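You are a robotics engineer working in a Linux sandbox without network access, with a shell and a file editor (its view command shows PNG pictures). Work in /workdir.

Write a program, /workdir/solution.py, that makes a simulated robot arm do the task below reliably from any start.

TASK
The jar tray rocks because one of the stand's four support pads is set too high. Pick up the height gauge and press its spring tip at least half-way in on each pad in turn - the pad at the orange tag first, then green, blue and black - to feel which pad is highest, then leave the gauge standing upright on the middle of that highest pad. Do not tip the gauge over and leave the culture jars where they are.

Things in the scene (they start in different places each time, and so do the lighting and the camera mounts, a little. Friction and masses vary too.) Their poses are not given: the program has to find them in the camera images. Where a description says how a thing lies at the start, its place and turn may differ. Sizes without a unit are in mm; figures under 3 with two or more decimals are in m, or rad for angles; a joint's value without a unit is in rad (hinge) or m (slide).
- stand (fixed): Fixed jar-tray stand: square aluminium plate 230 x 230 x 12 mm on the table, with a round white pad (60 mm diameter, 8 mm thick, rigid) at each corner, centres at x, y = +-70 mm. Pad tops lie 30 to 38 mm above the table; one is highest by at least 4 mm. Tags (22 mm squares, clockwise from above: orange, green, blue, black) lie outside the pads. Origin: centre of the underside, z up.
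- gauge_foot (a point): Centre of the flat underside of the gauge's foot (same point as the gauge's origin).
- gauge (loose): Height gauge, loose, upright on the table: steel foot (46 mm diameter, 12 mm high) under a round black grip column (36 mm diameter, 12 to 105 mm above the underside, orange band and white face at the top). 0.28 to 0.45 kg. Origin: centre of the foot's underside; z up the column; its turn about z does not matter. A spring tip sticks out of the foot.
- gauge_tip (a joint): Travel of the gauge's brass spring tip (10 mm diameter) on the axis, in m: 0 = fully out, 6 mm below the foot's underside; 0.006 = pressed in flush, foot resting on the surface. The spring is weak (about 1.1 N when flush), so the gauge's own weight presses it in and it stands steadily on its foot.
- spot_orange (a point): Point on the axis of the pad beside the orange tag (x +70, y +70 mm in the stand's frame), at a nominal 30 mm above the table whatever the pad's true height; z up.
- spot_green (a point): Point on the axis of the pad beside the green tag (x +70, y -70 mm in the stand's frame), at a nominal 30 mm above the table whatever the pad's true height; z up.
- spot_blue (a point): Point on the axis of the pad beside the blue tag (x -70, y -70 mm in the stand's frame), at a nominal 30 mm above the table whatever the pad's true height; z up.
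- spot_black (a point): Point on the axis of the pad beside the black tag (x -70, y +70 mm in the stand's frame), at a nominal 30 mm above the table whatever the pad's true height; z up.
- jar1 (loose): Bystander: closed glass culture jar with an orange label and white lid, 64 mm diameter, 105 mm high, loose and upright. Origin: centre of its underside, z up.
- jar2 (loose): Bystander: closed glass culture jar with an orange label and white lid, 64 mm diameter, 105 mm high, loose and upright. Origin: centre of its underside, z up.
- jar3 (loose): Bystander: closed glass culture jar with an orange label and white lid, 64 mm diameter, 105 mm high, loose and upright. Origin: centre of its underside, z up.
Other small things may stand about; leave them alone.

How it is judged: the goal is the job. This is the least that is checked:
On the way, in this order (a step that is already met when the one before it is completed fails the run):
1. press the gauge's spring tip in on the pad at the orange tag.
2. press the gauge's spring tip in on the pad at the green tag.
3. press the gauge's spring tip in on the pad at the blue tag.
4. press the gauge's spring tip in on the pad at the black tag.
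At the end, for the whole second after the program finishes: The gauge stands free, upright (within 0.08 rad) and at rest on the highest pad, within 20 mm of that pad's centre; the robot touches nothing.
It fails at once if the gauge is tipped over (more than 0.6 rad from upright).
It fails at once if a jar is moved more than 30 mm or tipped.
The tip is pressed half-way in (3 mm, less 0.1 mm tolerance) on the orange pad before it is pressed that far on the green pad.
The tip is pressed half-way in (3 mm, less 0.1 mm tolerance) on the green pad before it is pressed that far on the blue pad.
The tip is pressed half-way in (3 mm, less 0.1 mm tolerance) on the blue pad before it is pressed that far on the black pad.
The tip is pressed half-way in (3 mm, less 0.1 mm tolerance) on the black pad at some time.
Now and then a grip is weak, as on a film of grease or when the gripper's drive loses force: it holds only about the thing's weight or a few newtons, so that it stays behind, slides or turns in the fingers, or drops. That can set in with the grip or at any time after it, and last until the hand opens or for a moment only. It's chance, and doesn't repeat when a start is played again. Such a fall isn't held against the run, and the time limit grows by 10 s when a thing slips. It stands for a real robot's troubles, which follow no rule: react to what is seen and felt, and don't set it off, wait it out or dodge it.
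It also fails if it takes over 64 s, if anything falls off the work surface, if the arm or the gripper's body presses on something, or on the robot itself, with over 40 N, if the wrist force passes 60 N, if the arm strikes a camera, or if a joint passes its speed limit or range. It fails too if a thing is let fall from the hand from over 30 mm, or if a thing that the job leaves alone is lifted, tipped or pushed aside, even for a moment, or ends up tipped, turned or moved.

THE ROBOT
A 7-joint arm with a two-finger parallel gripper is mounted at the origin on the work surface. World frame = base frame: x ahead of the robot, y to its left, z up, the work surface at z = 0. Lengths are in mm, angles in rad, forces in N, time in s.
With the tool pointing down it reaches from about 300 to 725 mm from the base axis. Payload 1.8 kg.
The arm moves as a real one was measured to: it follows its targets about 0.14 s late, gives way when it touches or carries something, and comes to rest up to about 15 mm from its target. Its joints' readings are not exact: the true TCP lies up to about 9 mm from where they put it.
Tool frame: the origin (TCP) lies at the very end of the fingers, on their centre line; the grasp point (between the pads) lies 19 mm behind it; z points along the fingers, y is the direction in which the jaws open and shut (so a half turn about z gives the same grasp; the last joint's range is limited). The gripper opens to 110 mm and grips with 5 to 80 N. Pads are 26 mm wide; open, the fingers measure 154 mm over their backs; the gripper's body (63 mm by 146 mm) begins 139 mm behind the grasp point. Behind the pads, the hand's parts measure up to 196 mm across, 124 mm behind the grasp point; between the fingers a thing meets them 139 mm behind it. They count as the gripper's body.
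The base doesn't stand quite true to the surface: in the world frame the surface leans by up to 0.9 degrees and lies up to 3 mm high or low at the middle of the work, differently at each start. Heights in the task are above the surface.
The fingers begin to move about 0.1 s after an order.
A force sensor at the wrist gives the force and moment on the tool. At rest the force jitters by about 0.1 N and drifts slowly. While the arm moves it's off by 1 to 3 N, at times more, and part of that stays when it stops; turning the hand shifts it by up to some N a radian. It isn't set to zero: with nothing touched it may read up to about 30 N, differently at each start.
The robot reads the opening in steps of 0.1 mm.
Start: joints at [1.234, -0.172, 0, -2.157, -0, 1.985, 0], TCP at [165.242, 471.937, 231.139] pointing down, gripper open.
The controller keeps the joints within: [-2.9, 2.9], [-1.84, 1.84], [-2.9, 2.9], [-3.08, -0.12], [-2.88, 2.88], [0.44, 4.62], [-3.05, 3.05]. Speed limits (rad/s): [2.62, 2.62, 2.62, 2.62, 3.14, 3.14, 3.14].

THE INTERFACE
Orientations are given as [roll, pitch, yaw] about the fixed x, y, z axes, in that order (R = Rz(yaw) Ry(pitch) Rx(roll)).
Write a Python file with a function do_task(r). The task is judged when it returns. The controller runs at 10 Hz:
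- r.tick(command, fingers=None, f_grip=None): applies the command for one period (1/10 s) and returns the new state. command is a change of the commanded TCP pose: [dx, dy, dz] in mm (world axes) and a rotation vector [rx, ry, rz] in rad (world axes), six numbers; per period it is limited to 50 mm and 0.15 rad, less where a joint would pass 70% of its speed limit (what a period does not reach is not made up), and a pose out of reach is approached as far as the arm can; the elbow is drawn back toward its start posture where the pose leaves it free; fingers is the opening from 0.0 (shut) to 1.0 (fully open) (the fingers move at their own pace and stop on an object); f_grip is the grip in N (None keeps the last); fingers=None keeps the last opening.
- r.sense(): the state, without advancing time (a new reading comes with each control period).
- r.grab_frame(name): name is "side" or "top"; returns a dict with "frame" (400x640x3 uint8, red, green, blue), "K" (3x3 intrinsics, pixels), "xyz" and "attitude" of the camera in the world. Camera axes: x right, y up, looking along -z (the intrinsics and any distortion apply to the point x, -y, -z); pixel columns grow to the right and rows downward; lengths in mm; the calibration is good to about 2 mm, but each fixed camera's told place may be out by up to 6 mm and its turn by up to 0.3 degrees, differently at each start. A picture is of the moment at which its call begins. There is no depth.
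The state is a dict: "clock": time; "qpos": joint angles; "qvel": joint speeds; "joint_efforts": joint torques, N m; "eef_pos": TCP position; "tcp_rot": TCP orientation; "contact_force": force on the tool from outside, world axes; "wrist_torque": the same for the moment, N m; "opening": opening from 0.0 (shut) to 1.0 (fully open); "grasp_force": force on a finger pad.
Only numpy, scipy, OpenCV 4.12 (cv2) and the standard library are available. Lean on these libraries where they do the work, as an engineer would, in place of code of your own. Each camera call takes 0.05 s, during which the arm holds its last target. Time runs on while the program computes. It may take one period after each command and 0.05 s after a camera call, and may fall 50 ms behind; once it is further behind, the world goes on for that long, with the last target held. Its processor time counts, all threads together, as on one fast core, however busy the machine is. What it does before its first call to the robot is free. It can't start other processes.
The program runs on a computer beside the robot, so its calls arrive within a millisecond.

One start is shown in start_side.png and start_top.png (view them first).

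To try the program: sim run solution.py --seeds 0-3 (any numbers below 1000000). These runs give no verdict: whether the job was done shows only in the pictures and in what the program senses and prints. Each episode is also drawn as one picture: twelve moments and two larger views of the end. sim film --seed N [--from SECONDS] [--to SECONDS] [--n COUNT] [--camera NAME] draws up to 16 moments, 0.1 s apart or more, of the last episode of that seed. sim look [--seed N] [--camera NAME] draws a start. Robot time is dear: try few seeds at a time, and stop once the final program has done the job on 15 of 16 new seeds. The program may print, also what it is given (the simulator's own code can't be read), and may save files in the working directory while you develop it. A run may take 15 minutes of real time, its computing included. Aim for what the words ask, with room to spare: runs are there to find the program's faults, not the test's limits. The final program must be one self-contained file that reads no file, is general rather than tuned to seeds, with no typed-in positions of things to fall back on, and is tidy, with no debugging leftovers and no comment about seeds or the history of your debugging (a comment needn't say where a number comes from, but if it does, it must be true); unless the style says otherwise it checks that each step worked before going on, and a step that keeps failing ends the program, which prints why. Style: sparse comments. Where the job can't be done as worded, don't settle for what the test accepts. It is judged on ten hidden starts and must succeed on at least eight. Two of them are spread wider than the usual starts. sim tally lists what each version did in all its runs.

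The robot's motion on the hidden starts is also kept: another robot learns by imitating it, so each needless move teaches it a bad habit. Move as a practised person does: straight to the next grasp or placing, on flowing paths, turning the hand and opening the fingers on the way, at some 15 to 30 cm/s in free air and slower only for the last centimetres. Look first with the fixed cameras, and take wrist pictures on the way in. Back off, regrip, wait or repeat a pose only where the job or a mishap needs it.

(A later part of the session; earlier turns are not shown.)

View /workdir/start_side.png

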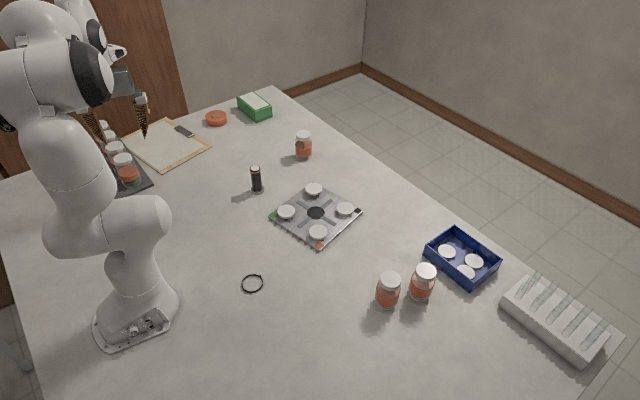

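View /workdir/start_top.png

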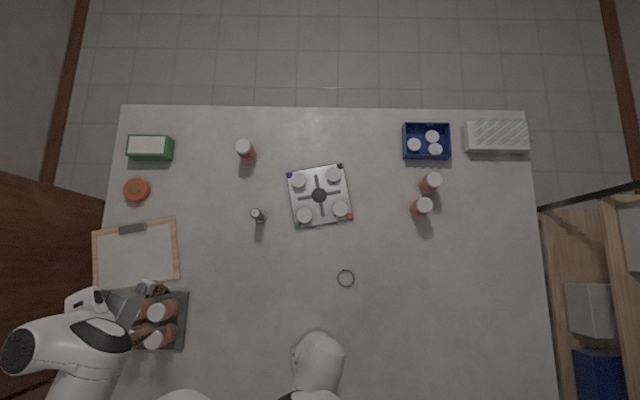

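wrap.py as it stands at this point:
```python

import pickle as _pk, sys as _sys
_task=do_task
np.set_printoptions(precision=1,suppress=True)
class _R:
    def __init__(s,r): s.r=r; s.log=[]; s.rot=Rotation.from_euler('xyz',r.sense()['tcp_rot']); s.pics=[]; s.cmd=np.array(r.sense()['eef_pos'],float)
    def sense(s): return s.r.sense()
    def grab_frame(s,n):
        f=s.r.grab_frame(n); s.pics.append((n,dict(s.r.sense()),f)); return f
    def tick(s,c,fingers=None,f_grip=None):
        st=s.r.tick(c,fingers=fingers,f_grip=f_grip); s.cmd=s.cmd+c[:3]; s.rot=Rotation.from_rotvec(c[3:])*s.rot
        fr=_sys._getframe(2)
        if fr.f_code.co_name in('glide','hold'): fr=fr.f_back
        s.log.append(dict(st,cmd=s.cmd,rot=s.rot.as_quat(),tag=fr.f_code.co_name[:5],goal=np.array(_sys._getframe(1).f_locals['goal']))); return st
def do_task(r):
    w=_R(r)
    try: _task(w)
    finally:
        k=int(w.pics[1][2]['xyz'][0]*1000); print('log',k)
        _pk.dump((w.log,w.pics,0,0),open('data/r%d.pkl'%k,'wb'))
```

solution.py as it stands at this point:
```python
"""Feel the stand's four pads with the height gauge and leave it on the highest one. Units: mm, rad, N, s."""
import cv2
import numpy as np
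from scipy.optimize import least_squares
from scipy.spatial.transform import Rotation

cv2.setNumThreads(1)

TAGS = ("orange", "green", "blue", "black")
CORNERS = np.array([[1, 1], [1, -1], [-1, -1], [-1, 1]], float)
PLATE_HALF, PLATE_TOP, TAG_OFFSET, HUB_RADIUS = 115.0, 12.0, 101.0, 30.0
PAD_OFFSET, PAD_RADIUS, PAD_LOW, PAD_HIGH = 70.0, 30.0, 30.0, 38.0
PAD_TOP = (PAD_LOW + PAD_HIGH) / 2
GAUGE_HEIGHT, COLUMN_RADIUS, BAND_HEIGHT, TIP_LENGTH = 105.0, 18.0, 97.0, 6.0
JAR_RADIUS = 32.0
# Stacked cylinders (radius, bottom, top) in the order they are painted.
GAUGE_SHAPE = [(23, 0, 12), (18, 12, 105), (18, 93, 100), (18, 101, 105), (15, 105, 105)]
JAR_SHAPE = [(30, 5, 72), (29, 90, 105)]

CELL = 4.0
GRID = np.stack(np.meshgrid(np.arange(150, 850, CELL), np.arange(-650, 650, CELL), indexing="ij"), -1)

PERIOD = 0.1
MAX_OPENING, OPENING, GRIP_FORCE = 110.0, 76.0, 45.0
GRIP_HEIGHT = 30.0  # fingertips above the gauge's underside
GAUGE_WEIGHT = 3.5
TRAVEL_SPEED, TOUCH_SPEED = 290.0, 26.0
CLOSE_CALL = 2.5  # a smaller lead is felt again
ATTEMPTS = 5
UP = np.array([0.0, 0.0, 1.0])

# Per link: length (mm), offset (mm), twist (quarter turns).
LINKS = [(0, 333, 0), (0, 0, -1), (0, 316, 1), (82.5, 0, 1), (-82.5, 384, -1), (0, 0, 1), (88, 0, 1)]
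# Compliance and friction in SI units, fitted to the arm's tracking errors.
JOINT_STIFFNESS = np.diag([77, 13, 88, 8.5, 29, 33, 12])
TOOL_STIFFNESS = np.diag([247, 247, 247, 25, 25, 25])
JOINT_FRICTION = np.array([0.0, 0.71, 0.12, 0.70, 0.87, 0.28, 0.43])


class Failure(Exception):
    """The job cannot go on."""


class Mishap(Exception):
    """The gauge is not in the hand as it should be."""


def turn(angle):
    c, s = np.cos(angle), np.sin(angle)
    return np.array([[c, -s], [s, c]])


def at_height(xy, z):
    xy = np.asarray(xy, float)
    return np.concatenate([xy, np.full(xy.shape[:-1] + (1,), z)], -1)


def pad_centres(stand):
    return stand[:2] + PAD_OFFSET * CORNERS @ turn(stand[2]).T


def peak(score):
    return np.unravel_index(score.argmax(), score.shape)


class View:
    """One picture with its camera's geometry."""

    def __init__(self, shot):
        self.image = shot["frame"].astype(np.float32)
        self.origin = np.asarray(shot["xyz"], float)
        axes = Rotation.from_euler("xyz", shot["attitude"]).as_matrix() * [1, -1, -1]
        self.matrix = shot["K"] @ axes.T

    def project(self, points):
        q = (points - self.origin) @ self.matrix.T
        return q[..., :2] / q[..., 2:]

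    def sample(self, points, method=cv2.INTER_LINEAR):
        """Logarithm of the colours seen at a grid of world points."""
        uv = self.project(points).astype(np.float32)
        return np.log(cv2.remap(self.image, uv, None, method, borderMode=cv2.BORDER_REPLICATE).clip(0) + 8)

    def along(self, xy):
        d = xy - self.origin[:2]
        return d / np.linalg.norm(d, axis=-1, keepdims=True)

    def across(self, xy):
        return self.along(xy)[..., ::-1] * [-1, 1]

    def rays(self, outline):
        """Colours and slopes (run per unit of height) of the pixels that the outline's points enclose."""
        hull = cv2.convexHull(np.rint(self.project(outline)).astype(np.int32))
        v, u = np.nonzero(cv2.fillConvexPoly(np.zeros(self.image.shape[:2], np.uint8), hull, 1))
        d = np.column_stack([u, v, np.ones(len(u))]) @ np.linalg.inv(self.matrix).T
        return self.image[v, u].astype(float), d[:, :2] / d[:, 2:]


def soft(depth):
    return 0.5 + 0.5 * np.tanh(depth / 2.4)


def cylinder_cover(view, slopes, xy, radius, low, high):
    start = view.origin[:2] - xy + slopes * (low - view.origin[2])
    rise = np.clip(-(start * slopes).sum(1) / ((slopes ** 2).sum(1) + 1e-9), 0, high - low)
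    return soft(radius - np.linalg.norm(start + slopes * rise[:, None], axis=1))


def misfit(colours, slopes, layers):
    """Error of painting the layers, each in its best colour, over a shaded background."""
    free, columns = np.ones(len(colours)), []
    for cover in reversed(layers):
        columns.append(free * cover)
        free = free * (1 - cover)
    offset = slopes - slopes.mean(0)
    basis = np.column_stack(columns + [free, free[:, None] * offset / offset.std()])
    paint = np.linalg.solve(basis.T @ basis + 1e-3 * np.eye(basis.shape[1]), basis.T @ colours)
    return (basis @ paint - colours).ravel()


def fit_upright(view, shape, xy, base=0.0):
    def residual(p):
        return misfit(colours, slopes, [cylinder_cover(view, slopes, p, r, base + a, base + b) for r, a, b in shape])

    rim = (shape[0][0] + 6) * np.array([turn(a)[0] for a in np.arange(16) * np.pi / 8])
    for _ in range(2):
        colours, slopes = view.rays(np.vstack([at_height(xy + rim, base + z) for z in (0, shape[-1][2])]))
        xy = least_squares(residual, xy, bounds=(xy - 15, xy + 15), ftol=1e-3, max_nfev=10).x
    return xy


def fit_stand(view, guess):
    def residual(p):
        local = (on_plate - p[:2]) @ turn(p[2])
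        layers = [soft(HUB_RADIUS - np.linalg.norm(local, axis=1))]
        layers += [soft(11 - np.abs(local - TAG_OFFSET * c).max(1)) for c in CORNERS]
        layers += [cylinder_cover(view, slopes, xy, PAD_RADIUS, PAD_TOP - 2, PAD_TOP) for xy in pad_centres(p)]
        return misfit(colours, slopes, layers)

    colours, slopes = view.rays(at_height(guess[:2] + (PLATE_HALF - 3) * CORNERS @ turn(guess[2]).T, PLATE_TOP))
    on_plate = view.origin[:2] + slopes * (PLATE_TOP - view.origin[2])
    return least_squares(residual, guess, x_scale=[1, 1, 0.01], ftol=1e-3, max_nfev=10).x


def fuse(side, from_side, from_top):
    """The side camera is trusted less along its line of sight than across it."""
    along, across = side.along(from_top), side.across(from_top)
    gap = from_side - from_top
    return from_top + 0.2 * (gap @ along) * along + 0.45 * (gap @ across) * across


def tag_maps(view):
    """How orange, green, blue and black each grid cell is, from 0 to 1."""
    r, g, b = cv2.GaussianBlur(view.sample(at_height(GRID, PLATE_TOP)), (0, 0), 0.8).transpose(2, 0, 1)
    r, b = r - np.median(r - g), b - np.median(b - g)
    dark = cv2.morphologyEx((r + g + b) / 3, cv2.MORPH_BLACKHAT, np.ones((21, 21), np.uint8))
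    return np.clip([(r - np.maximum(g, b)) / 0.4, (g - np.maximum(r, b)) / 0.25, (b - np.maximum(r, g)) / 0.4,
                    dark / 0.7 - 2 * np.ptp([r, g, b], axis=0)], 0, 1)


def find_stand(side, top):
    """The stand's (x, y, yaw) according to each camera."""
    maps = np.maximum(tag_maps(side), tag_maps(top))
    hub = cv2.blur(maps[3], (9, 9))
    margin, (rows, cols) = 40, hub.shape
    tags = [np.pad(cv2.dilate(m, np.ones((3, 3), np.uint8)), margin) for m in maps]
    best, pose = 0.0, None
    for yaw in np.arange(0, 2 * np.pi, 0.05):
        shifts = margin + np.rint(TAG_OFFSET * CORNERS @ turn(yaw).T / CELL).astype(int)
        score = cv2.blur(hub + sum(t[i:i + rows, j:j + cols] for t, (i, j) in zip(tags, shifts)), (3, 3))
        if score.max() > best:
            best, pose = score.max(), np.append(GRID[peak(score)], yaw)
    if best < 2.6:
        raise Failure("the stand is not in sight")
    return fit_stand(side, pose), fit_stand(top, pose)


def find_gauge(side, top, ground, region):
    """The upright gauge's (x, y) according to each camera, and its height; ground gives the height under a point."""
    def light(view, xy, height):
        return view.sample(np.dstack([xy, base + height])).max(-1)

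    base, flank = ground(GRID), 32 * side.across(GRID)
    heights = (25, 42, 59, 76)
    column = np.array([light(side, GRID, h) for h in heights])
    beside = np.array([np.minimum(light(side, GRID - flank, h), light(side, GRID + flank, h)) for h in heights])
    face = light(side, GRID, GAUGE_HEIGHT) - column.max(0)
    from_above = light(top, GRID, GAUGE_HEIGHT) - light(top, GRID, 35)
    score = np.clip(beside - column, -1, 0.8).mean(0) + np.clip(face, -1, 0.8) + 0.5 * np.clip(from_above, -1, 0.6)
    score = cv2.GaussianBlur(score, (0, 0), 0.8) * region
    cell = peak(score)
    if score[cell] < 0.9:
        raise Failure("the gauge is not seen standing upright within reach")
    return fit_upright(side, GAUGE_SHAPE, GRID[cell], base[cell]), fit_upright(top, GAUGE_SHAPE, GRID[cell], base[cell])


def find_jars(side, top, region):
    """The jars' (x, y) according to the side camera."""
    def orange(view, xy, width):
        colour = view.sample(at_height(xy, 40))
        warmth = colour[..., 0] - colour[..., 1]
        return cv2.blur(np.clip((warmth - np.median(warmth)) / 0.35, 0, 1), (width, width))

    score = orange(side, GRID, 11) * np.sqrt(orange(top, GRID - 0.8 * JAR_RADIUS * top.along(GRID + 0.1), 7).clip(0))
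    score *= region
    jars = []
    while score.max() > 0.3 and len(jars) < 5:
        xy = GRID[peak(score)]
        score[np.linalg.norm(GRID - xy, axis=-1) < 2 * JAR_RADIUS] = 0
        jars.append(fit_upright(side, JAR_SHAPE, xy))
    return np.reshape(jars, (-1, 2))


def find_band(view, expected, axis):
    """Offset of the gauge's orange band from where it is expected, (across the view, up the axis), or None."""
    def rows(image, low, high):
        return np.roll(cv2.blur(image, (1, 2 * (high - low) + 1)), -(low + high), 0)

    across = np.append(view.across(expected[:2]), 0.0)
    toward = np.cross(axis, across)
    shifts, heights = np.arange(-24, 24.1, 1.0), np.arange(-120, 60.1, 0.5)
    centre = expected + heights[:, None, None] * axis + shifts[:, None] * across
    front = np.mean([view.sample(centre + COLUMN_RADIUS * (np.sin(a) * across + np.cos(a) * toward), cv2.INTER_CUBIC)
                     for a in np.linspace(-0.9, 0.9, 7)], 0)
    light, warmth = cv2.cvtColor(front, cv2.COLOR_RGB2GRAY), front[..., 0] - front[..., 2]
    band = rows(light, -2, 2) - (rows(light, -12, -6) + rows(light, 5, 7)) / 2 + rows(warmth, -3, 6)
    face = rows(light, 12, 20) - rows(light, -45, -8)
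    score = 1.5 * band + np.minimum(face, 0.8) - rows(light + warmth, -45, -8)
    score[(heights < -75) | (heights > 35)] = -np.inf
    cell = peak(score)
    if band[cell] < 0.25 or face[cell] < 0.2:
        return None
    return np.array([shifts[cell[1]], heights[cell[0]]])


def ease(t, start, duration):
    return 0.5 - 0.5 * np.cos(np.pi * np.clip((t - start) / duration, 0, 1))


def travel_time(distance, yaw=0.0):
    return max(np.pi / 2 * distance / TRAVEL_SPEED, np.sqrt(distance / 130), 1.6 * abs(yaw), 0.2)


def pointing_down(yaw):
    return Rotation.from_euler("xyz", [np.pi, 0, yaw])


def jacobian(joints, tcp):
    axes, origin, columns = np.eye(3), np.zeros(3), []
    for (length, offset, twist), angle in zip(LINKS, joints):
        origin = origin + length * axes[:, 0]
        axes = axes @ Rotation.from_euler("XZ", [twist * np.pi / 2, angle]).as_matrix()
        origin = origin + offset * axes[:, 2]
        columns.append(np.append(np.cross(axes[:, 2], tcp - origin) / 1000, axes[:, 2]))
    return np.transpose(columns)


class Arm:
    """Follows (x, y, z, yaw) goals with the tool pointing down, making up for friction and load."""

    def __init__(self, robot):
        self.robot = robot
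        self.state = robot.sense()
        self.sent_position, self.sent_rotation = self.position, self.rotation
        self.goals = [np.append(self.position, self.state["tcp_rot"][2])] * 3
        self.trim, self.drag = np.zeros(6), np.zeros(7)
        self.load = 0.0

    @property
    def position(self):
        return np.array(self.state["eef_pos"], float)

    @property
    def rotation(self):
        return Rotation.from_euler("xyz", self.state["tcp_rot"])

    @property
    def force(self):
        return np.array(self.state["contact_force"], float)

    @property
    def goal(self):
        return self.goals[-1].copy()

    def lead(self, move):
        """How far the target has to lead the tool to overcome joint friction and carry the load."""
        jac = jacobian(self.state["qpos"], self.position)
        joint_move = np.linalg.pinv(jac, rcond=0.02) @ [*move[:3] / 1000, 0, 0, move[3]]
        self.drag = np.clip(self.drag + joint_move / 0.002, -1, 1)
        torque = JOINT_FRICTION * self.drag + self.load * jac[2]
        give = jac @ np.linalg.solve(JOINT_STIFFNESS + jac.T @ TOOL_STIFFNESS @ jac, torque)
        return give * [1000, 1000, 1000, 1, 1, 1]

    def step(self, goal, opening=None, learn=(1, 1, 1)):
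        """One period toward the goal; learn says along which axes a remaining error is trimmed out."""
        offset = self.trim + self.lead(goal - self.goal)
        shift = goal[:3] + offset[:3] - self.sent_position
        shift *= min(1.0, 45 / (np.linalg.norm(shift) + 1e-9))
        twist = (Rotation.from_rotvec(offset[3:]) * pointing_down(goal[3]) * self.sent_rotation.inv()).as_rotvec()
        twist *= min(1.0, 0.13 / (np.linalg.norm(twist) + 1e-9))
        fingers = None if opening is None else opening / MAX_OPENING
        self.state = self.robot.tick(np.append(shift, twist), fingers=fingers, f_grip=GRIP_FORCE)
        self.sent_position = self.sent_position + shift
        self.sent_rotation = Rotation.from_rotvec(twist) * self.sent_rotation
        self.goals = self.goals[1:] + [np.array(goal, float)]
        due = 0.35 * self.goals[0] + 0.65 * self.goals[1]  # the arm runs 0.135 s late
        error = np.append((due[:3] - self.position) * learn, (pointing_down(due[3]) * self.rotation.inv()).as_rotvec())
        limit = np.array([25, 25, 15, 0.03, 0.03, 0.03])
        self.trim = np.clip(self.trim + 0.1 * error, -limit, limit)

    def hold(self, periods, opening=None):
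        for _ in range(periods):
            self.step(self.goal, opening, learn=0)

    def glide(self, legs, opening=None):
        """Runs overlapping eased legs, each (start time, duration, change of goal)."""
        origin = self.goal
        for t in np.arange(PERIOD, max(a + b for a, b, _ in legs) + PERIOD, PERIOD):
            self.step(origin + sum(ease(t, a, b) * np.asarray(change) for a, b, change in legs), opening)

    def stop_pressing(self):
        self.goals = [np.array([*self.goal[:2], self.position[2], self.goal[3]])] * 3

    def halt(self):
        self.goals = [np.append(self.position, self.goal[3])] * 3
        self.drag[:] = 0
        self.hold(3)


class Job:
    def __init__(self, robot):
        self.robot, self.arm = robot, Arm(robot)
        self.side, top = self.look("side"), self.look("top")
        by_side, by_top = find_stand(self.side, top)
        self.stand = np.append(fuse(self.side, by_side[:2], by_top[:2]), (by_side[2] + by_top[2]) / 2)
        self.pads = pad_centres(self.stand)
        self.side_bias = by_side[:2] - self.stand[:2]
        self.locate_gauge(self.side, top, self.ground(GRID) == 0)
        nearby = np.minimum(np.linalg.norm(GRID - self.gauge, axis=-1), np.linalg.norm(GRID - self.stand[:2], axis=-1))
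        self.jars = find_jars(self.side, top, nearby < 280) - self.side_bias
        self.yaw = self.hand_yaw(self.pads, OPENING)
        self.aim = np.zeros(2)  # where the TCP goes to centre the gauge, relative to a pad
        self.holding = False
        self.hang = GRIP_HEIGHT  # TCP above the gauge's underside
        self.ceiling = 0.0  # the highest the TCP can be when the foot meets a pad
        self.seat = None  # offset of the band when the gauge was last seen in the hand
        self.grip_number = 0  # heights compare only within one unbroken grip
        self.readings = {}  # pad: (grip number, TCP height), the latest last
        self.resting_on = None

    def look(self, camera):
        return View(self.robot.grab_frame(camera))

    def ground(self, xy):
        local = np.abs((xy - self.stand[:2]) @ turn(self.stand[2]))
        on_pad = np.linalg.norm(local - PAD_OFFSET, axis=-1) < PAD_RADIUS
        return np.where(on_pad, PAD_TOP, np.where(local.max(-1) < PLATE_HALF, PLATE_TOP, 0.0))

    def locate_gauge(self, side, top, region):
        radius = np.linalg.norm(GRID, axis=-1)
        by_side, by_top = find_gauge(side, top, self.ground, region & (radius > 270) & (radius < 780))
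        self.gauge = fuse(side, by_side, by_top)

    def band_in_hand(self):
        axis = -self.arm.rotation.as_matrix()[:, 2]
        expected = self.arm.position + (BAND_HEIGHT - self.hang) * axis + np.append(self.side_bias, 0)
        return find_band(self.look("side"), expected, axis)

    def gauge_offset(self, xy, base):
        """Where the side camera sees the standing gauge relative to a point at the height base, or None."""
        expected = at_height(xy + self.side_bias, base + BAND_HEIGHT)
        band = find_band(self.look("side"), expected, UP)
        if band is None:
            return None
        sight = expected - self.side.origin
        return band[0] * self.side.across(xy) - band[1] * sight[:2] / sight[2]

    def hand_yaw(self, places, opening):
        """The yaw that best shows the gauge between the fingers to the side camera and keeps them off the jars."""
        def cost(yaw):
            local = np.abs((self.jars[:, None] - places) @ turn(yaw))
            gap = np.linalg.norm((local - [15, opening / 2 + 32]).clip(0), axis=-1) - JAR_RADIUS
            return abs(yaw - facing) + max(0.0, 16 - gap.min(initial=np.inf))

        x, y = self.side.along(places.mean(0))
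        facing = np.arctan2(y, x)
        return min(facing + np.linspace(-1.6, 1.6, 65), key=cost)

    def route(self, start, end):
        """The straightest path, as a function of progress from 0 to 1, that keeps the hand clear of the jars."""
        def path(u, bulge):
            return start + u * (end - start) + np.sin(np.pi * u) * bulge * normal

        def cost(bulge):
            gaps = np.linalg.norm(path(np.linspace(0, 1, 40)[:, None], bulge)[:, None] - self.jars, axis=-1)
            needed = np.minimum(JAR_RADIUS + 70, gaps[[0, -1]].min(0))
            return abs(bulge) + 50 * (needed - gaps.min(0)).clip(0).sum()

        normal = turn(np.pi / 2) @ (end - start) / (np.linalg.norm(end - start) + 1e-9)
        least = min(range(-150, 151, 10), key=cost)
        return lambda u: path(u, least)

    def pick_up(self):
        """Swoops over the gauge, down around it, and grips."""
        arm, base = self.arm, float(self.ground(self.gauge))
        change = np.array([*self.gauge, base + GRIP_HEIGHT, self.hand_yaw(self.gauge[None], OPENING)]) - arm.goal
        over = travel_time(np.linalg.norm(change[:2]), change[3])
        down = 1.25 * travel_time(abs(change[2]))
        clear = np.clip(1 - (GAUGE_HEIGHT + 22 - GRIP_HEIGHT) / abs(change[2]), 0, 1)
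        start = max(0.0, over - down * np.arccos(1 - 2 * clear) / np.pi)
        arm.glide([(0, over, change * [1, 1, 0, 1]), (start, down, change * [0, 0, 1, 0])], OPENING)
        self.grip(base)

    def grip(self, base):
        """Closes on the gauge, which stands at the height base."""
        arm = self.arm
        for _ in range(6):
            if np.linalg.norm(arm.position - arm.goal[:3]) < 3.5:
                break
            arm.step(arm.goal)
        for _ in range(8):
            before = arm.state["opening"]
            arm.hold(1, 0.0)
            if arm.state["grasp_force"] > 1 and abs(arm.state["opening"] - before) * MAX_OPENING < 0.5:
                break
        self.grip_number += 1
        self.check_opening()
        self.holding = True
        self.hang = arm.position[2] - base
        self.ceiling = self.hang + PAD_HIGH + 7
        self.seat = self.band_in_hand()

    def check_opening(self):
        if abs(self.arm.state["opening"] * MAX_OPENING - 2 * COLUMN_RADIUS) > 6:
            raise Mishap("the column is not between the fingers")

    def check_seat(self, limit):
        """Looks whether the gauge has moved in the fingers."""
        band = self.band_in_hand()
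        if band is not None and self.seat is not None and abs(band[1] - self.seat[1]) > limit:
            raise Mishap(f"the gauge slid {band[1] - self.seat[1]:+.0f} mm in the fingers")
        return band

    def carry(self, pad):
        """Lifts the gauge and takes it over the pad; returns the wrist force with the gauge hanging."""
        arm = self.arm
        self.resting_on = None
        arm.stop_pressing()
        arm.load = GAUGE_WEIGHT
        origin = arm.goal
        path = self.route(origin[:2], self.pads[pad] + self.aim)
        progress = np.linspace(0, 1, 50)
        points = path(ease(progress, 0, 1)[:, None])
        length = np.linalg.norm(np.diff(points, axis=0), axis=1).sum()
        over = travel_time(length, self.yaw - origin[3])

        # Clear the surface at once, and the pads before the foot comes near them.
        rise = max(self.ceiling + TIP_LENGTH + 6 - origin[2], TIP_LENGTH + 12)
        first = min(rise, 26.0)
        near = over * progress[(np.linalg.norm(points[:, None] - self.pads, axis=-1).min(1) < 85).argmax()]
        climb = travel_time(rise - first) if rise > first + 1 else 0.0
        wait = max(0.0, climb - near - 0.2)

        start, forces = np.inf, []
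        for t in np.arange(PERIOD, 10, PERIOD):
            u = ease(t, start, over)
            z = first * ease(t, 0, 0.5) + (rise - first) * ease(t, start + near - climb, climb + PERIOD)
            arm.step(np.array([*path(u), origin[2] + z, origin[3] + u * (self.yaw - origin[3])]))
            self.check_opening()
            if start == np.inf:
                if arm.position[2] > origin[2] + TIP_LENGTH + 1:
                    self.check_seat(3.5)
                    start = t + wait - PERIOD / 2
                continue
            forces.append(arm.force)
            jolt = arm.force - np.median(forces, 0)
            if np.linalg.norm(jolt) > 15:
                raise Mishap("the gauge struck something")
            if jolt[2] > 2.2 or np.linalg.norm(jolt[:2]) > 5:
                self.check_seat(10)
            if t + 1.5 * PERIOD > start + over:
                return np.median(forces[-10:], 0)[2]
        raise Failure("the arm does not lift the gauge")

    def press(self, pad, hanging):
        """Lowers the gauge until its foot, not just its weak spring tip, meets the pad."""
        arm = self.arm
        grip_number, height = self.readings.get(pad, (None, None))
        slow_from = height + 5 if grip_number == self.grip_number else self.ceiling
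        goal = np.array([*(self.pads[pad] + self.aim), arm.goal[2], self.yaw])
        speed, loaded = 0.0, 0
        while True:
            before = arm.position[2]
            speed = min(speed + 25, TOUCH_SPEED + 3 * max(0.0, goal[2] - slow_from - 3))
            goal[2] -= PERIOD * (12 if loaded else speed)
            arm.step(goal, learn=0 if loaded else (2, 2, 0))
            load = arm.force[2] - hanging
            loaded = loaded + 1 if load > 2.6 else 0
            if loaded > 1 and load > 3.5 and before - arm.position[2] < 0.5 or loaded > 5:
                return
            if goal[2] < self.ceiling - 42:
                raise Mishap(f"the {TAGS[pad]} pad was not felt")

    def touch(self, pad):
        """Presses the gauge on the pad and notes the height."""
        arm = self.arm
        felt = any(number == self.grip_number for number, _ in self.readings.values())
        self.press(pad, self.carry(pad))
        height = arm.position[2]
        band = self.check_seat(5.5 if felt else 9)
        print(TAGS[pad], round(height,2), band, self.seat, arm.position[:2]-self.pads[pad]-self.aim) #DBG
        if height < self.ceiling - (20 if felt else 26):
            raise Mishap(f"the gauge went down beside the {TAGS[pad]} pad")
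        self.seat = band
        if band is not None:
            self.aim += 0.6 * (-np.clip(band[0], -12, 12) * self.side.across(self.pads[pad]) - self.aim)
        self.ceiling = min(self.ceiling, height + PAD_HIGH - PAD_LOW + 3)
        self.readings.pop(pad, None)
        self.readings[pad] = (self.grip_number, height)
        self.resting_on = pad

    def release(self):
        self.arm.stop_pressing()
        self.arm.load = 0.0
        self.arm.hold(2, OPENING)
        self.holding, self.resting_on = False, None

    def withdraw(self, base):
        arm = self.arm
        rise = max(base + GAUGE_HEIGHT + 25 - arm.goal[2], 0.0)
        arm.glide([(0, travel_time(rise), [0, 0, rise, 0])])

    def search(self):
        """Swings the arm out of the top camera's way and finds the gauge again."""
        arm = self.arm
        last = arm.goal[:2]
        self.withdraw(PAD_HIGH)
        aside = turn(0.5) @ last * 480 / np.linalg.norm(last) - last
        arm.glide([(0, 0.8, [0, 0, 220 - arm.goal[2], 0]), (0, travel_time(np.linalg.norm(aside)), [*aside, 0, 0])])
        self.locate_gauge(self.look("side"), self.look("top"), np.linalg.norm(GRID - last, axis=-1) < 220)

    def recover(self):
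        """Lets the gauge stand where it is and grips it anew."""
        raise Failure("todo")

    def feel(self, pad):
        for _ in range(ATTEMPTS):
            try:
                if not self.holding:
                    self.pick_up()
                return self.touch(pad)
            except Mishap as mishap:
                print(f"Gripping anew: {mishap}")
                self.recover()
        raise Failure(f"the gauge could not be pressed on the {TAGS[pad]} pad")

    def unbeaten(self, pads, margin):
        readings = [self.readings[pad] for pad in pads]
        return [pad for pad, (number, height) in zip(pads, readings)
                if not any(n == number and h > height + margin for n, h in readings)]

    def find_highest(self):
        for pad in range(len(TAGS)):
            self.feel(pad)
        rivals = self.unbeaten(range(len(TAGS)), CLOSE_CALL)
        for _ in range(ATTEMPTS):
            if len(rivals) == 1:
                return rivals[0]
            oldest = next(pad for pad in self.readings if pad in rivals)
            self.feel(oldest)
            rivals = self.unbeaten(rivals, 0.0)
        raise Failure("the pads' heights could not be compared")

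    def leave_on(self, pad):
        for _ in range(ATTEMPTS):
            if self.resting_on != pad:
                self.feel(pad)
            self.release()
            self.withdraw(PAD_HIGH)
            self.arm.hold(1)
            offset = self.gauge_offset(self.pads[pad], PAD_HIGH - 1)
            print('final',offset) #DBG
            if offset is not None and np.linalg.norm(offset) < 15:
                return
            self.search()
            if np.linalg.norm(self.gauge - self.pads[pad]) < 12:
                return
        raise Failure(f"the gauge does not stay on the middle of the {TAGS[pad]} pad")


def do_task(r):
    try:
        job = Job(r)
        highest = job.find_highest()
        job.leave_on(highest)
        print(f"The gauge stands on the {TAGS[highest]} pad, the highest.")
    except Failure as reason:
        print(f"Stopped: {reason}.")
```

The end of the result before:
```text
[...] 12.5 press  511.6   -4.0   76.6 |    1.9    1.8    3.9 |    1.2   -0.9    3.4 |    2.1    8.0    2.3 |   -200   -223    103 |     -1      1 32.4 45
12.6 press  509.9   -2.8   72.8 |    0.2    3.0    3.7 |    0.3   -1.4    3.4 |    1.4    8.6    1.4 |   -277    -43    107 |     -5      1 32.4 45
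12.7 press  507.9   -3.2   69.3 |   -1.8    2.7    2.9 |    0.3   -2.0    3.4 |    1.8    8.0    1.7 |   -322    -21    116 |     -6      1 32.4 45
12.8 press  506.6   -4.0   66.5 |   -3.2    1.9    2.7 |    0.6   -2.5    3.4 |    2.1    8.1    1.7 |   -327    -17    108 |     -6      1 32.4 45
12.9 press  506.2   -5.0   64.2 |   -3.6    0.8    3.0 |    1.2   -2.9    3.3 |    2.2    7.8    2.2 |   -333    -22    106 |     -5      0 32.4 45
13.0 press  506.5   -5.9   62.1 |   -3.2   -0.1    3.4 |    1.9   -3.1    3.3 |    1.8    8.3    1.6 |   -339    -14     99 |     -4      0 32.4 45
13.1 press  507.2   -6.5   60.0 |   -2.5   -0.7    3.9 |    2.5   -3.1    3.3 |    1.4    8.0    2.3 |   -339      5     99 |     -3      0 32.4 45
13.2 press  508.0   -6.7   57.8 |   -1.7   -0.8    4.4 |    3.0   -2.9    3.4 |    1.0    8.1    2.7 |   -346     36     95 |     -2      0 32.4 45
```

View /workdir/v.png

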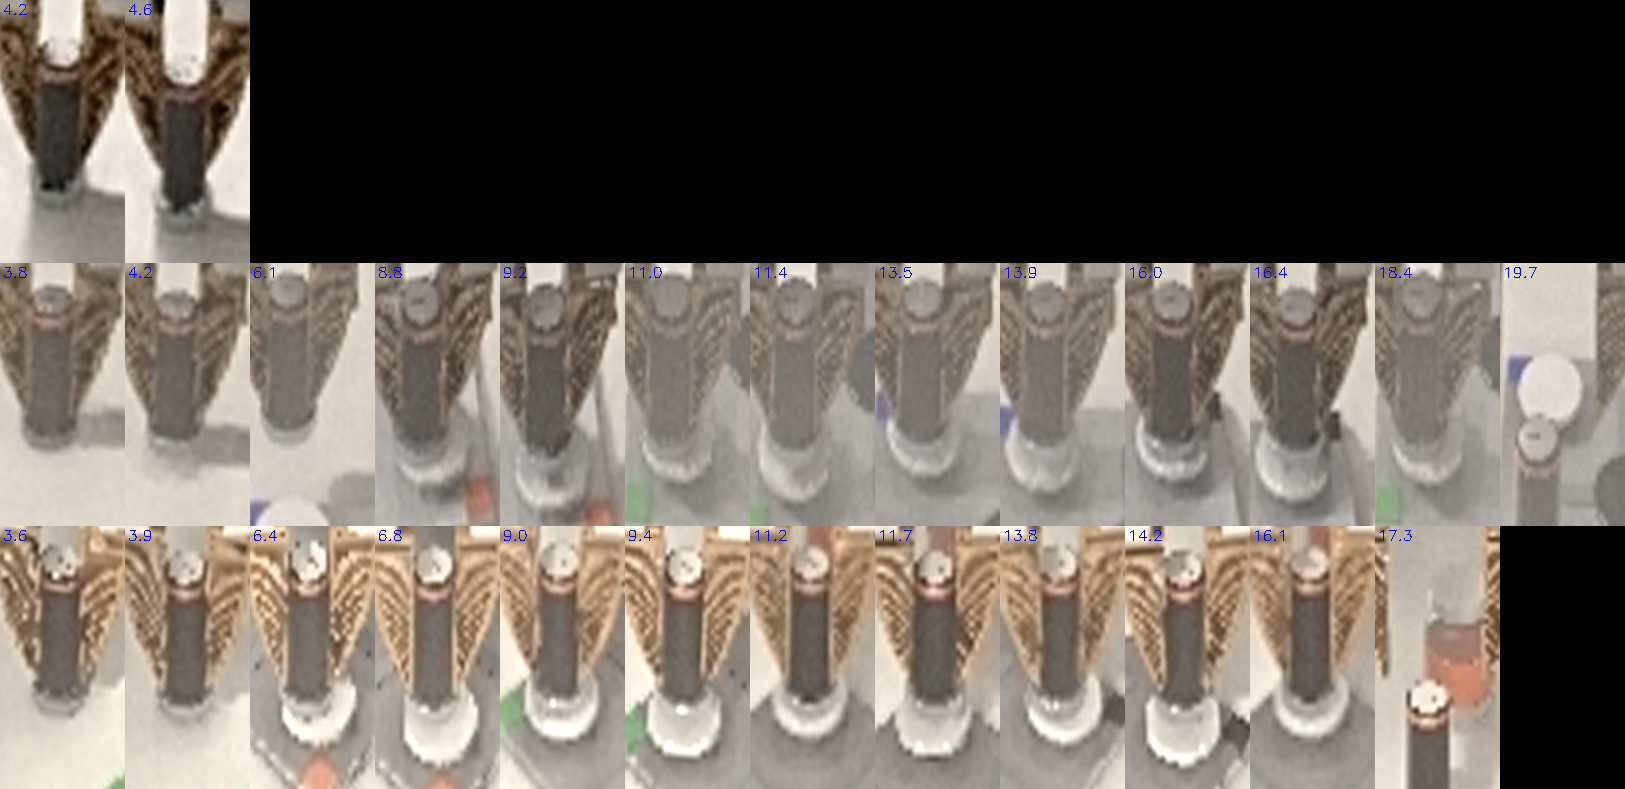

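```bash
cd /workdir; cat > bd2.py <<'E'
import pickle,glob
from solution import *
np.set_printoptions(precision=2,suppress=True,linewidth=200)
def fb(view, expected, axis):
    def rows(image, low, high):
        return np.roll(cv2.blur(image, (1, 2 * (high - low) + 1)), -(low + high), 0)
    across = np.append(view.across(expected[:2]), 0.0)
    toward = np.cross(axis, across)
    shifts, heights = np.arange(-24, 24.1, 1.0), np.arange(-120, 60.1, 0.5)
    centre = expected + heights[:, None, None] * axis + shifts[:, None] * across
    strips = np.array([view.sample(centre + COLUMN_RADIUS * (np.sin(a) * across + np.cos(a) * toward), cv2.INTER_CUBIC)
                     for a in np.linspace(-0.9, 0.9, 7)])
    front=strips.mean(0)
    light, warmth = front.mean(-1), front[..., 0] - front[..., 2]
    band = rows(light, -2, 2) - (rows(light, -12, -6) + rows(light, 5, 7)) / 2
    warm = rows(warmth, -3, 6) - (rows(warmth,-45,-10)+rows(warmth,14,22))/2
    face = rows(light, 12, 20) - rows(light, -45, -8)
    rough = np.sqrt(np.maximum(rows((strips[1:-1,...,0]**2).mean(0),-45,-10)-rows(strips[1:-1,...,0].mean(0),-45,-10)**2,0))
    score = 1.5*band+2*warm + 0.5*np.minimum(face, 0.8) - 2*rough- rows(warmth, -45, -8)-0.3*rows(light,-45,-8)
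    score[(heights < -75) | (heights > 35)] = -np.inf
    cell = peak(score); sc=score[cell]
    s2=score.copy(); s2[max(0,cell[0]-10):cell[0]+11,max(0,cell[1]-8):cell[1]+9]=-9
    return np.array([shifts[cell[1]], heights[cell[0]],band[cell],warm[cell],face[cell],rough[cell],sc,sc-s2.max()])
A=[];N=[]
for fn in sorted(glob.glob('data/r*.pkl')):
    log,pics,_,_=pickle.load(open(fn,'rb'))
    hang=[s for s in log if s['tag']=='grip'][-1]['eef_pos'][2]
    o=[]
    for n,s,f in pics[2:]:
        if n!='side':continue
        v=View(f);ax=-Rotation.from_euler('xyz',s['tcp_rot']).as_matrix()[:,2]
        if s['opening']>.4: N.append(fb(v,s['eef_pos']+(97+40-hang)*ax,ax)); continue
        b=fb(v,s['eef_pos']+(97-hang)*ax,ax);A.append(b);o.append(b)
        if b[-1]<.25 or b[2]<.15: print('   weak',s['clock'],b)
    print(fn,np.array(o)[:,0],np.array(o)[:,1])
print(np.percentile(A,[0,5,50,100],axis=0));print(np.array(N))
E
python3 bd2.py
```

```text
data/r269073.pkl [6. 7. 7. 6. 4.] [3.5 5.5 4.5 2.5 4.5]
data/r279084.pkl [2. 1. 3. 4. 2. 3. 2. 2. 3. 4. 2.] [5.5 1.  7.5 3.  6.5 2.  4.5 1.5 5.  0.5 4.5]
data/r285848.pkl [ 1. -1.  2.  2. -1.] [-3.5 -3.  -0.5 -0.5 -2.5]
data/r285957.pkl [ 8.  8.  9.  9.  9. 10.  9. 10.  8.  9.  9.] [ 1.5 -2.5  1.5 -3.5  2.5 -2.   1.5 -1.   0.  -3.5  1.5]
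data/r286309.pkl [ 0.  0. -1. -2.  2.] [10.5 10.   9.   9.   9.5]
data/r290282.pkl [5. 7. 7. 6.] [1.5 3.  4.  2.5]
data/r291221.pkl [6. 6. 4. 4. 5.] [-2.5 -0.5 -2.5 -4.  -2. ]
data/r292938.pkl [ 3.  2. -1.  2.  3.] [-2. -4. -5. -4. -1.]
data/r296883.pkl [5. 6. 4. 4. 7.] [-4.5 -2.5 -4.5 -6.  -3. ]
data/r301448.pkl [11. 10. 10. 11. 10.] [-3.  -5.5 -6.5 -3.5 -3. ]
data/r315676.pkl [1. 0. 0. 2. 0.] [-1.5 -3.5 -3.5 -1.  -3.5]
data/r324528.pkl [2. 2.] [ -7. -22.]
   weak 18.3583 [12.   10.5   0.15  0.05  0.18  0.02 -1.1   0.21]
data/r328153.pkl [10.  9. 18. 13. 14. 13. 13. 12. 14. 11. 12. 12.] [ 6.5  1.5 14.   5.5  0.   9.   5.5  7.5  4.   4.5  1.5 10.5]
data/r329448.pkl [2. 4. 3. 3. 2.] [ 9.5 11.  13.  10.5 12. ]
[[ -2.   -22.     0.15   0.04   0.12   0.01  -1.11   0.21]
 [ -0.8   -5.4    0.21   0.06   0.24   0.02  -0.95   0.29]
 [  4.     1.5    0.5    0.16   0.71   0.06  -0.17   0.9 ]
 [ 18.    14.     0.85   0.29   1.81   0.23   0.46   1.43]]
[[ 24.    15.5    0.03   0.03   0.06   0.02  -1.53   0.04]
 [ -9.    32.     0.01   0.01   0.07   0.01  -1.52   0.  ]
 [ 20.   -55.     0.11   0.01   0.09   0.04  -1.49   0.01]
 [ -3.   -75.    -0.     0.3   -0.07   0.07  -1.27   0.06]
 [-22.    -4.     0.23   0.01   0.03   0.05  -1.35   0.18]
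 [ 19.   -47.5    0.15  -0.01   0.39   0.1   -1.34   0.07]
 [ 10.   -51.     0.06   0.01   0.13   0.06  -1.48   0.  ]
 [-10.   -69.5    0.18   0.     0.49   0.05  -1.06   0.05]
 [ 20.    26.     0.11   0.24   0.22   0.07  -1.2    0.16]
 [-11.     4.     0.04   0.01   0.06   0.04  -1.67   0.01]
 [ 19.   -42.     0.1   -0.     0.     0.03  -1.57   0.01]
 [-15.    35.     0.15  -0.01  -0.29   0.01  -1.56   0.03]
 [-14.   -49.     0.23  -0.01   0.19   0.07  -1.32   0.14]]
```

```bash
cd /workdir; python3 - <<'E'
s=open('solution.py').read()
def rep(a,b):
    global s
    assert s.count(a)==1,(s.count(a),a)
    s=s.replace(a,b)
def between(a,b,new):
    global s
    i=s.index(a);j=s.index(b,i)
    s=s[:i]+new+s[j:]
between("    front = np.mean([view.sample(centre","    return np.array([shifts[cell[1]]",'''    front = np.array([view.sample(centre + COLUMN_RADIUS * (np.sin(a) * across + np.cos(a) * toward), cv2.INTER_CUBIC)
                      for a in np.linspace(-0.9, 0.9, 7)])
    light, warmth, red = front.mean((0, 3)), (front[..., 0] - front[..., 2]).mean(0), front[1:-1, ..., 0]
    column, column_warmth = rows(light, -45, -8), rows(warmth, -45, -8)
    bright = rows(light, -2, 2) - (rows(light, -12, -6) + rows(light, 5, 7)) / 2
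    warm = rows(warmth, -3, 6) - (column_warmth + rows(warmth, 14, 22)) / 2
    face = rows(light, 12, 20) - column
    rough = np.sqrt(np.abs(rows((red ** 2).mean(0), -45, -10) - rows(red.mean(0), -45, -10) ** 2))
    score = 1.5 * bright + 2 * warm + 0.5 * np.minimum(face, 0.8) - 2 * rough - column_warmth - 0.3 * column
    score[(heights < -75) | (heights > 35)] = -np.inf
    cell = peak(score)
    if bright[cell] < 0.12 or warm[cell] < 0.025 or face[cell] < 0.08:
        return None
''')
rep('''        self.resting_on = None

    def look''','''        self.resting_on = None
        self.under_way = False  # the gauge is off the ground
        self.askew = False  # it has moved in the fingers and is gripped anew on the next pad

    def look''')
rep('''    def pick_up(self):''','''    def grip_level(self, xy, base):
        """The height to grip at; beside a pad the open fingers have to stay above it."""
        beside_pad = np.linalg.norm(self.pads - xy, axis=1).min() < 90
        return max(base + GRIP_HEIGHT, PAD_HIGH + 12 if beside_pad else 0.0)

    def pick_up(self):''')
rep('''        change = np.array([*self.gauge, base + GRIP_HEIGHT, self.hand_yaw(self.gauge[None], OPENING)]) - arm.goal
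''','''        level = self.grip_level(self.gauge, base)
        change = np.array([*self.gauge, level, self.hand_yaw(self.gauge[None])]) - arm.goal
''')
rep("(GAUGE_HEIGHT + 22 - GRIP_HEIGHT)","(base + GAUGE_HEIGHT + 22 - level)")
rep("def hand_yaw(self, places, opening)","def hand_yaw(self, places)")
rep("[15, opening / 2 + 32]","[15, OPENING / 2 + 32]")
rep("self.hand_yaw(self.pads, OPENING)","self.hand_yaw(self.pads)")
rep('''        self.check_opening()
        self.holding = True
''','''        self.askew = False
        self.check_grip()
        self.holding = True
''')
rep('''    def check_opening(self):
        if abs(self.arm.state["opening"] * MAX_OPENING - 2 * COLUMN_RADIUS) > 6:
            raise Mishap("the column is not between the fingers")
''','''    def column_in_fingers(self):
        return abs(self.arm.state["opening"] * MAX_OPENING - 2 * COLUMN_RADIUS) < 7

    def check_grip(self):
        if not self.column_in_fingers():
            raise Mishap("the column is not between the fingers")
        if self.arm.state["grasp_force"] < GRIP_FORCE / 2 and not self.askew:
            raise Mishap("the grip is weak")
''')
rep('''        self.askew = False
        self.check_grip()
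        self.holding = True
        self.hang = arm.position[2] - base
        self.ceiling = self.hang + PAD_HIGH + 7
        self.seat = self.band_in_hand()
''','''        self.holding, self.askew = True, False
        self.hang = arm.position[2] - base
        self.ceiling = self.hang + PAD_HIGH + 7
        self.seat = self.band_in_hand()
        self.check_grip()
''')
rep('''        band = self.band_in_hand()
        if band is not None and self.seat''','''        band = self.band_in_hand()
        print('   chk',limit,round(self.arm.state['clock'],1),band,self.seat) #DBG
        if band is not None and self.seat''')
rep('''            arm.step(np.array([*path(u), origin[2] + z, origin[3] + u * (self.yaw - origin[3])]))
            self.check_opening()
''','''            goal = np.array([*path(u), origin[2] + z, origin[3] + u * (self.yaw - origin[3])])
            arm.step(goal, learn=(1, 1, t > 0.55))
            self.check_grip()
''')
rep('''                    self.check_seat(3.5)
''','''                    self.check_seat(4.5)
                    self.under_way = True
''')
rep('''loaded > 5:
                return
''','''loaded > 5:
                self.under_way = False
                return
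''')
between("    def touch(self","    def release",'''    def note_height(self, pad):
        """Records the pad's height, provided the gauge sits in the fingers as before."""
        height = self.arm.position[2]
        comparable = any(number == self.grip_number for number, _ in self.readings.values())
        if self.askew:
            raise Mishap("the gauge has to be straightened")
        band = self.check_seat(5.5 if comparable else 9)
        print(TAGS[pad], round(height,2), self.arm.position[:2], self.arm.position[:2]-self.pads[pad]-self.aim) #DBG
        if not -(20 if comparable else 26) < height - self.ceiling < 4:
            raise Mishap(f"the gauge stopped at the wrong height for the {TAGS[pad]} pad")
        self.seat = band
        if band is not None:
            self.aim += 0.6 * (-np.clip(band[0], -12, 12) * self.side.across(self.pads[pad]) - self.aim)
        self.ceiling = min(self.ceiling, height + PAD_HIGH - PAD_LOW + 3)
        self.readings.pop(pad, None)
        self.readings[pad] = (self.grip_number, height)

''')
between("    def recover(self","    def unbeaten",'''    def recover(self):
        """Stands a slipping gauge down and grips it anew, or finds it again if it is out of the hand."""
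        arm = self.arm
        arm.halt()
        xy = arm.position[:2]
        base = float(self.ground(xy))
        band = self.band_in_hand() if self.holding and self.column_in_fingers() else None
        if band is not None and self.seat is not None:
            slide = self.seat[1] - band[1]
            self.hang += slide
            self.ceiling += slide
            if self.under_way and (base == PAD_TOP or np.ptp(self.ground(xy + ring(FOOT_RADIUS + 5))) > 0):
                # No place to stand it here: go on to the pad.
                self.under_way, self.askew = False, True
                return
            drop = arm.position[2] - self.hang - base
            if drop > 3:
                arm.glide([(0, 0.4 + drop / 60, [0, 0, -drop - 3, 0])])
        self.release()
        arm.hold(2)
        offset = self.gauge_offset(xy - self.aim, base)
        print('   recover',band,base,offset) #DBG
        if offset is None or np.linalg.norm(offset) > 35:
            return self.search()
        xy = xy + offset * max(0.0, 1 - 4 / (np.linalg.norm(offset) + 1e-9))
        change = np.append(xy, self.grip_level(xy, base)) - arm.goal[:3]
        arm.glide([(0, travel_time(np.linalg.norm(change)), [*change, 0])])
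        self.grip(base)

    def visit(self, pad, measure=True):
        """Presses the gauge on the pad, making good any mishap on the way."""
        troubled = False
        for _ in range(ATTEMPTS):
            try:
                if troubled:
                    self.recover()
                if not self.holding:
                    self.pick_up()
                self.press(pad, self.carry(pad))
                if measure:
                    self.note_height(pad)
                self.resting_on = pad
                return
            except Mishap as mishap:
                print(f"Mishap: {mishap}.")
                troubled = True
        raise Failure(f"the gauge could not be pressed on the {TAGS[pad]} pad")

''')
s=s.replace("self.feel(oldest)","self.visit(oldest)").replace("                self.feel(pad)\n            self.release","                self.visit(pad, measure=False)\n            self.release").replace("self.feel(pad)","self.visit(pad)")
rep("self.holding, self.resting_on = False, None","self.holding, self.under_way, self.resting_on = False, False, None")
rep('''    rim = (shape[0][0] + 6) * np.array([turn(a)[0] for a in np.arange(16) * np.pi / 8])
''','''    rim = ring(shape[0][0] + 6)
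''')
rep('''def pad_centres''','''def ring(radius):
    return radius * np.array([turn(a)[0] for a in np.arange(16) * np.pi / 8])


def pad_centres''')
rep("GAUGE_HEIGHT, COLUMN_RADIUS, BAND_HEIGHT, TIP_LENGTH = 105.0, 18.0, 97.0, 6.0","GAUGE_HEIGHT, FOOT_RADIUS, COLUMN_RADIUS, BAND_HEIGHT, TIP_LENGTH = 105.0, 23.0, 18.0, 97.0, 6.0")
open('solution.py','w').write(s)
w=open('wrap.py').read()
w=w.replace("f=s.r.grab_frame(n); s.pics.append((n,dict(s.r.sense()),f))","st=dict(s.r.sense()); f=s.r.grab_frame(n); s.pics.append((n,st,f))")
w=w.replace("        st=s.r.tick(c,fingers=fingers,f_grip=f_grip);","""        t=s.r.sense()['clock']; k=int(s.pics[1][2]['xyz'][0]*1000); inj=INJ.get(k); fake=False
        if inj and t>inj[0] and not getattr(s,'done',0):
            if t>inj[0]+inj[1] or (fingers or 0)>.4:
                s.done=1; fingers=fingers or 0.0
            else: fingers=inj[2]/110; fake=True
        st=s.r.tick(c,fingers=fingers,f_grip=f_grip)
        if inj and (fake or (t>inj[0] and t<inj[0]+inj[1]+.3 and st['opening']<.4)) and inj[3]: st=dict(st,grasp_force=45.)
        pass;""")
w=w.replace("_task=do_task","_task=do_task\nINJ={}")
open('wrap.py','w').write(w)
E
cat solution.py wrap.py > dev.py; sim run dev.py --seeds 13-19 | grep -v drawn
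```

```text
seed 13: ran (20.63 s, 0.23 s of it while the program computed)
  peaks (forces smoothed over 0.04 s; joint_speed as a share of its limit): {'wrist_N': 5.81, 'joint_speed': 0.34}
  printed:
       chk 4.5 4.5 [-2.  0.] [-3.   0.5]
       chk 10 5.9 [-1.  1.] [-3.   0.5]
       chk 9 8.0 [0.  1.5] [-3.   0.5]
    orange 63.63 [ 679.1 -162.7] [-0.2  4.6]
       chk 4.5 8.4 [0. 1.] [0.  1.5]
       chk 5.5 10.7 [1.  3.5] [0.  1.5]
    green 57.77 [ 537.7 -177.4] [-2.   0.7]
       chk 4.5 11.1 [1.  3.5] [1.  3.5]
       chk 5.5 13.3 [1. 3.] [1.  3.5]
    blue 56.65 [529.9 -40.4] [ 0.5 -1.5]
       chk 4.5 13.7 [1. 3.] [1. 3.]
       chk 5.5 15.8 [0. 1.] [1. 3.]
    black 57.05 [668.5 -28.1] [-0.7  0.1]
       chk 4.5 16.2 [0. 1.] [0. 1.]
    final [-2.1  0.9]
    The gauge stands on the orange pad, the highest.
    log 324528
seed 14: ran (19.67 s, 0.22 s of it while the program computed)
  peaks (forces smoothed over 0.04 s; joint_speed as a share of its limit): {'wrist_N': 6.32, 'joint_speed': 0.33}
  printed:
       chk 4.5 4.8 [ 5. -1.] [ 5.  -0.5]
       chk 9 7.4 [7. 3.] [ 5.  -0.5]
    orange 57.9 [448.8 -26.1] [-0.4  0.6]
       chk 4.5 7.9 [7.  2.5] [7. 3.]
       chk 5.5 9.6 [5. 1.] [7. 3.]
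    green 65.58 [560.3  59.3] [-0.4 -0.8]
       chk 4.5 10.2 [5. 1.] [5. 1.]
       chk 5.5 12.2 [6.  0.5] [5. 1.]
    blue 60.91 [649.  -46.7] [-1.1  1.6]
       chk 4.5 12.7 [ 6. -1.] [6.  0.5]
       chk 5.5 14.6 [6.  2.5] [6.  0.5]
    black 59.81 [ 541.2 -135.3] [-1.3  3. ]
       chk 4.5 15.1 [6. 2.] [6.  2.5]
    final [-3.  -0.7]
    The gauge stands on the green pad, the highest.
    log 302051
seed 15: ran (20.16 s, 0.21 s of it while the program computed)
  peaks (forces smoothed over 0.04 s; joint_speed as a share of its limit): {'wrist_N': 6.43, 'joint_speed': 0.38}
  printed:
       chk 4.5 4.0 [1. 2.] [1. 3.]
       chk 9 7.8 [6. 6.] [1. 3.]
    orange 54.22 [ 560.4 -144.1] [0.4 1.4]
       chk 4.5 8.3 [6. 4.] [6. 6.]
       chk 5.5 10.0 [4.  5.5] [6. 6.]
    green 61.2 [524.5 -13. ] [-0.4  0.2]
       chk 4.5 10.5 [5.  4.5] [4.  5.5]
       chk 5.5 12.5 [5.  2.5] [4.  5.5]
    blue 56.39 [659.4  24.9] [-0.6  0.2]
       chk 4.5 13.0 [5. 2.] [5.  2.5]
       chk 5.5 15.0 [6. 2.] [5.  2.5]
    black 55.93 [ 697.4 -109.7] [-0.8  1. ]
       chk 4.5 15.5 [5.  1.5] [6. 2.]
    final [-1.3  1.6]
    The gauge stands on the green pad, the highest.
    log 283305
seed 16: ran (19.06 s, 0.21 s of it while the program computed)
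  peaks (forces smoothed over 0.04 s; joint_speed as a share of its limit): {'wrist_N': 6.98, 'joint_speed': 0.27}
  printed:
       chk 4.5 4.3 [3.  1.5] [3.  1.5]
       chk 9 7.0 [1. 2.] [3.  1.5]
    orange 60.29 [689.3 -22.4] [-0.4  4.1]
       chk 4.5 7.5 [0. 1.] [1. 2.]
       chk 5.5 9.4 [3.  2.5] [1. 2.]
    green 61.46 [ 573.  -106.5] [-2.6  0.9]
       chk 4.5 9.9 [1. 2.] [3.  2.5]
       chk 5.5 11.7 [2.  2.5] [3.  2.5]
    blue 66.52 [495.4   5.8] [-0.8 -0.4]
       chk 4.5 12.2 [3.  2.5] [2.  2.5]
       chk 5.5 14.2 [1.  1.5] [2.  2.5]
    black 60.14 [609.9  86.3] [-1.  -0.6]
       chk 4.5 14.7 [2.  1.5] [1.  1.5]
    final [-0.7  4.4]
    The gauge stands on the blue pad, the highest.
    log 291299
seed 17: ran (17.99 s, 0.29 s of it while the program computed)
  peaks (forces smoothed over 0.04 s; joint_speed as a share of its limit): {'wrist_N': 5.52, 'joint_speed': 0.27}
  printed:
       chk 4.5 3.7 [8.  3.5] [7. 4.]
       chk 9 7.9 [8.  2.5] [7. 4.]
    orange 54.27 [ 651.4 -178.5] [0.3 1.5]
       chk 4.5 8.3 [8.  2.5] [8.  2.5]
       chk 5.5 10.5 [10.   3.5] [8.  2.5]
    green 52.28 [ 551.1 -276.2] [0.3 1.8]
       chk 4.5 10.9 [9. 3.] [10.   3.5]
       chk 5.5 13.1 [10.   5.5] [10.   3.5]
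    blue 51.98 [ 457.  -176.3] [-1.5  0.5]
       chk 4.5 13.5 [10.   5.5] [10.   5.5]
       chk 5.5 15.3 [9. 4.] [10.   5.5]
    black 60.88 [562.1 -82.8] [-1.4 -0. ]
    final [-1.1  0.2]
    The gauge stands on the black pad, the highest.
    log 313184
seed 18: ran (20.28 s, 0.23 s of it while the program computed)
  peaks (forces smoothed over 0.04 s; joint_speed as a share of its limit): {'wrist_N': 7.94, 'joint_speed': 0.24}
  printed:
       chk 4.5 4.6 [5.  3.5] [4. 5.]
       chk 9 7.8 [7. 4.] [4. 5.]
    orange 62.86 [ 515.8 -184.6] [-0.6  1.9]
       chk 4.5 8.3 [7. 3.] [7. 4.]
       chk 5.5 10.6 [7.  5.5] [7. 4.]
    green 54.52 [451.  -68.5] [ 1.4 -0.5]
       chk 4.5 11.1 [7. 5.] [7.  5.5]
       chk 5.5 13.0 [6.  3.5] [7.  5.5]
    blue 58.36 [571.1   1.3] [-1.6  0.4]
       chk 4.5 13.6 [6.  3.5] [6.  3.5]
       chk 5.5 15.5 [6. 2.] [6.  3.5]
    black 58.46 [ 640.8 -120.1] [-1.7  0.5]
       chk 4.5 16.0 [7. 2.] [6. 2.]
    final [-3.5  4.9]
    The gauge stands on the orange pad, the highest.
    log 284762
seed 19: ran (19.21 s, 0.21 s of it while the program computed)
  peaks (forces smoothed over 0.04 s; joint_speed as a share of its limit): {'wrist_N': 5.96, 'joint_speed': 0.3}
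  printed:
       chk 4.5 4.2 [0. 2.] [-1.  3.]
       chk 10 5.3 [2. 6.] [-1.  3.]
       chk 9 6.9 [1.  5.5] [-1.  3.]
    orange 62.98 [546.1 -79.5] [-1.1  2.7]
       chk 4.5 7.3 [2. 4.] [1.  5.5]
       chk 5.5 9.6 [2.  4.5] [1.  5.5]
    green 56.45 [495.9  47. ] [1.2 0. ]
       chk 4.5 10.0 [2. 4.] [2.  4.5]
       chk 5.5 12.0 [1.  2.5] [2.  4.5]
    blue 59.49 [623.8 100.9] [-1.2  1.4]
       chk 4.5 12.4 [1. 2.] [1.  2.5]
       chk 5.5 14.4 [2.  2.5] [1.  2.5]
    black 58.56 [676.2 -29.1] [-1.5  0.8]
       chk 4.5 14.8 [2. 2.] [2.  2.5]
    final [-1.7  5.7]
    The gauge stands on the orange pad, the highest.
    log 302005
7 run
```

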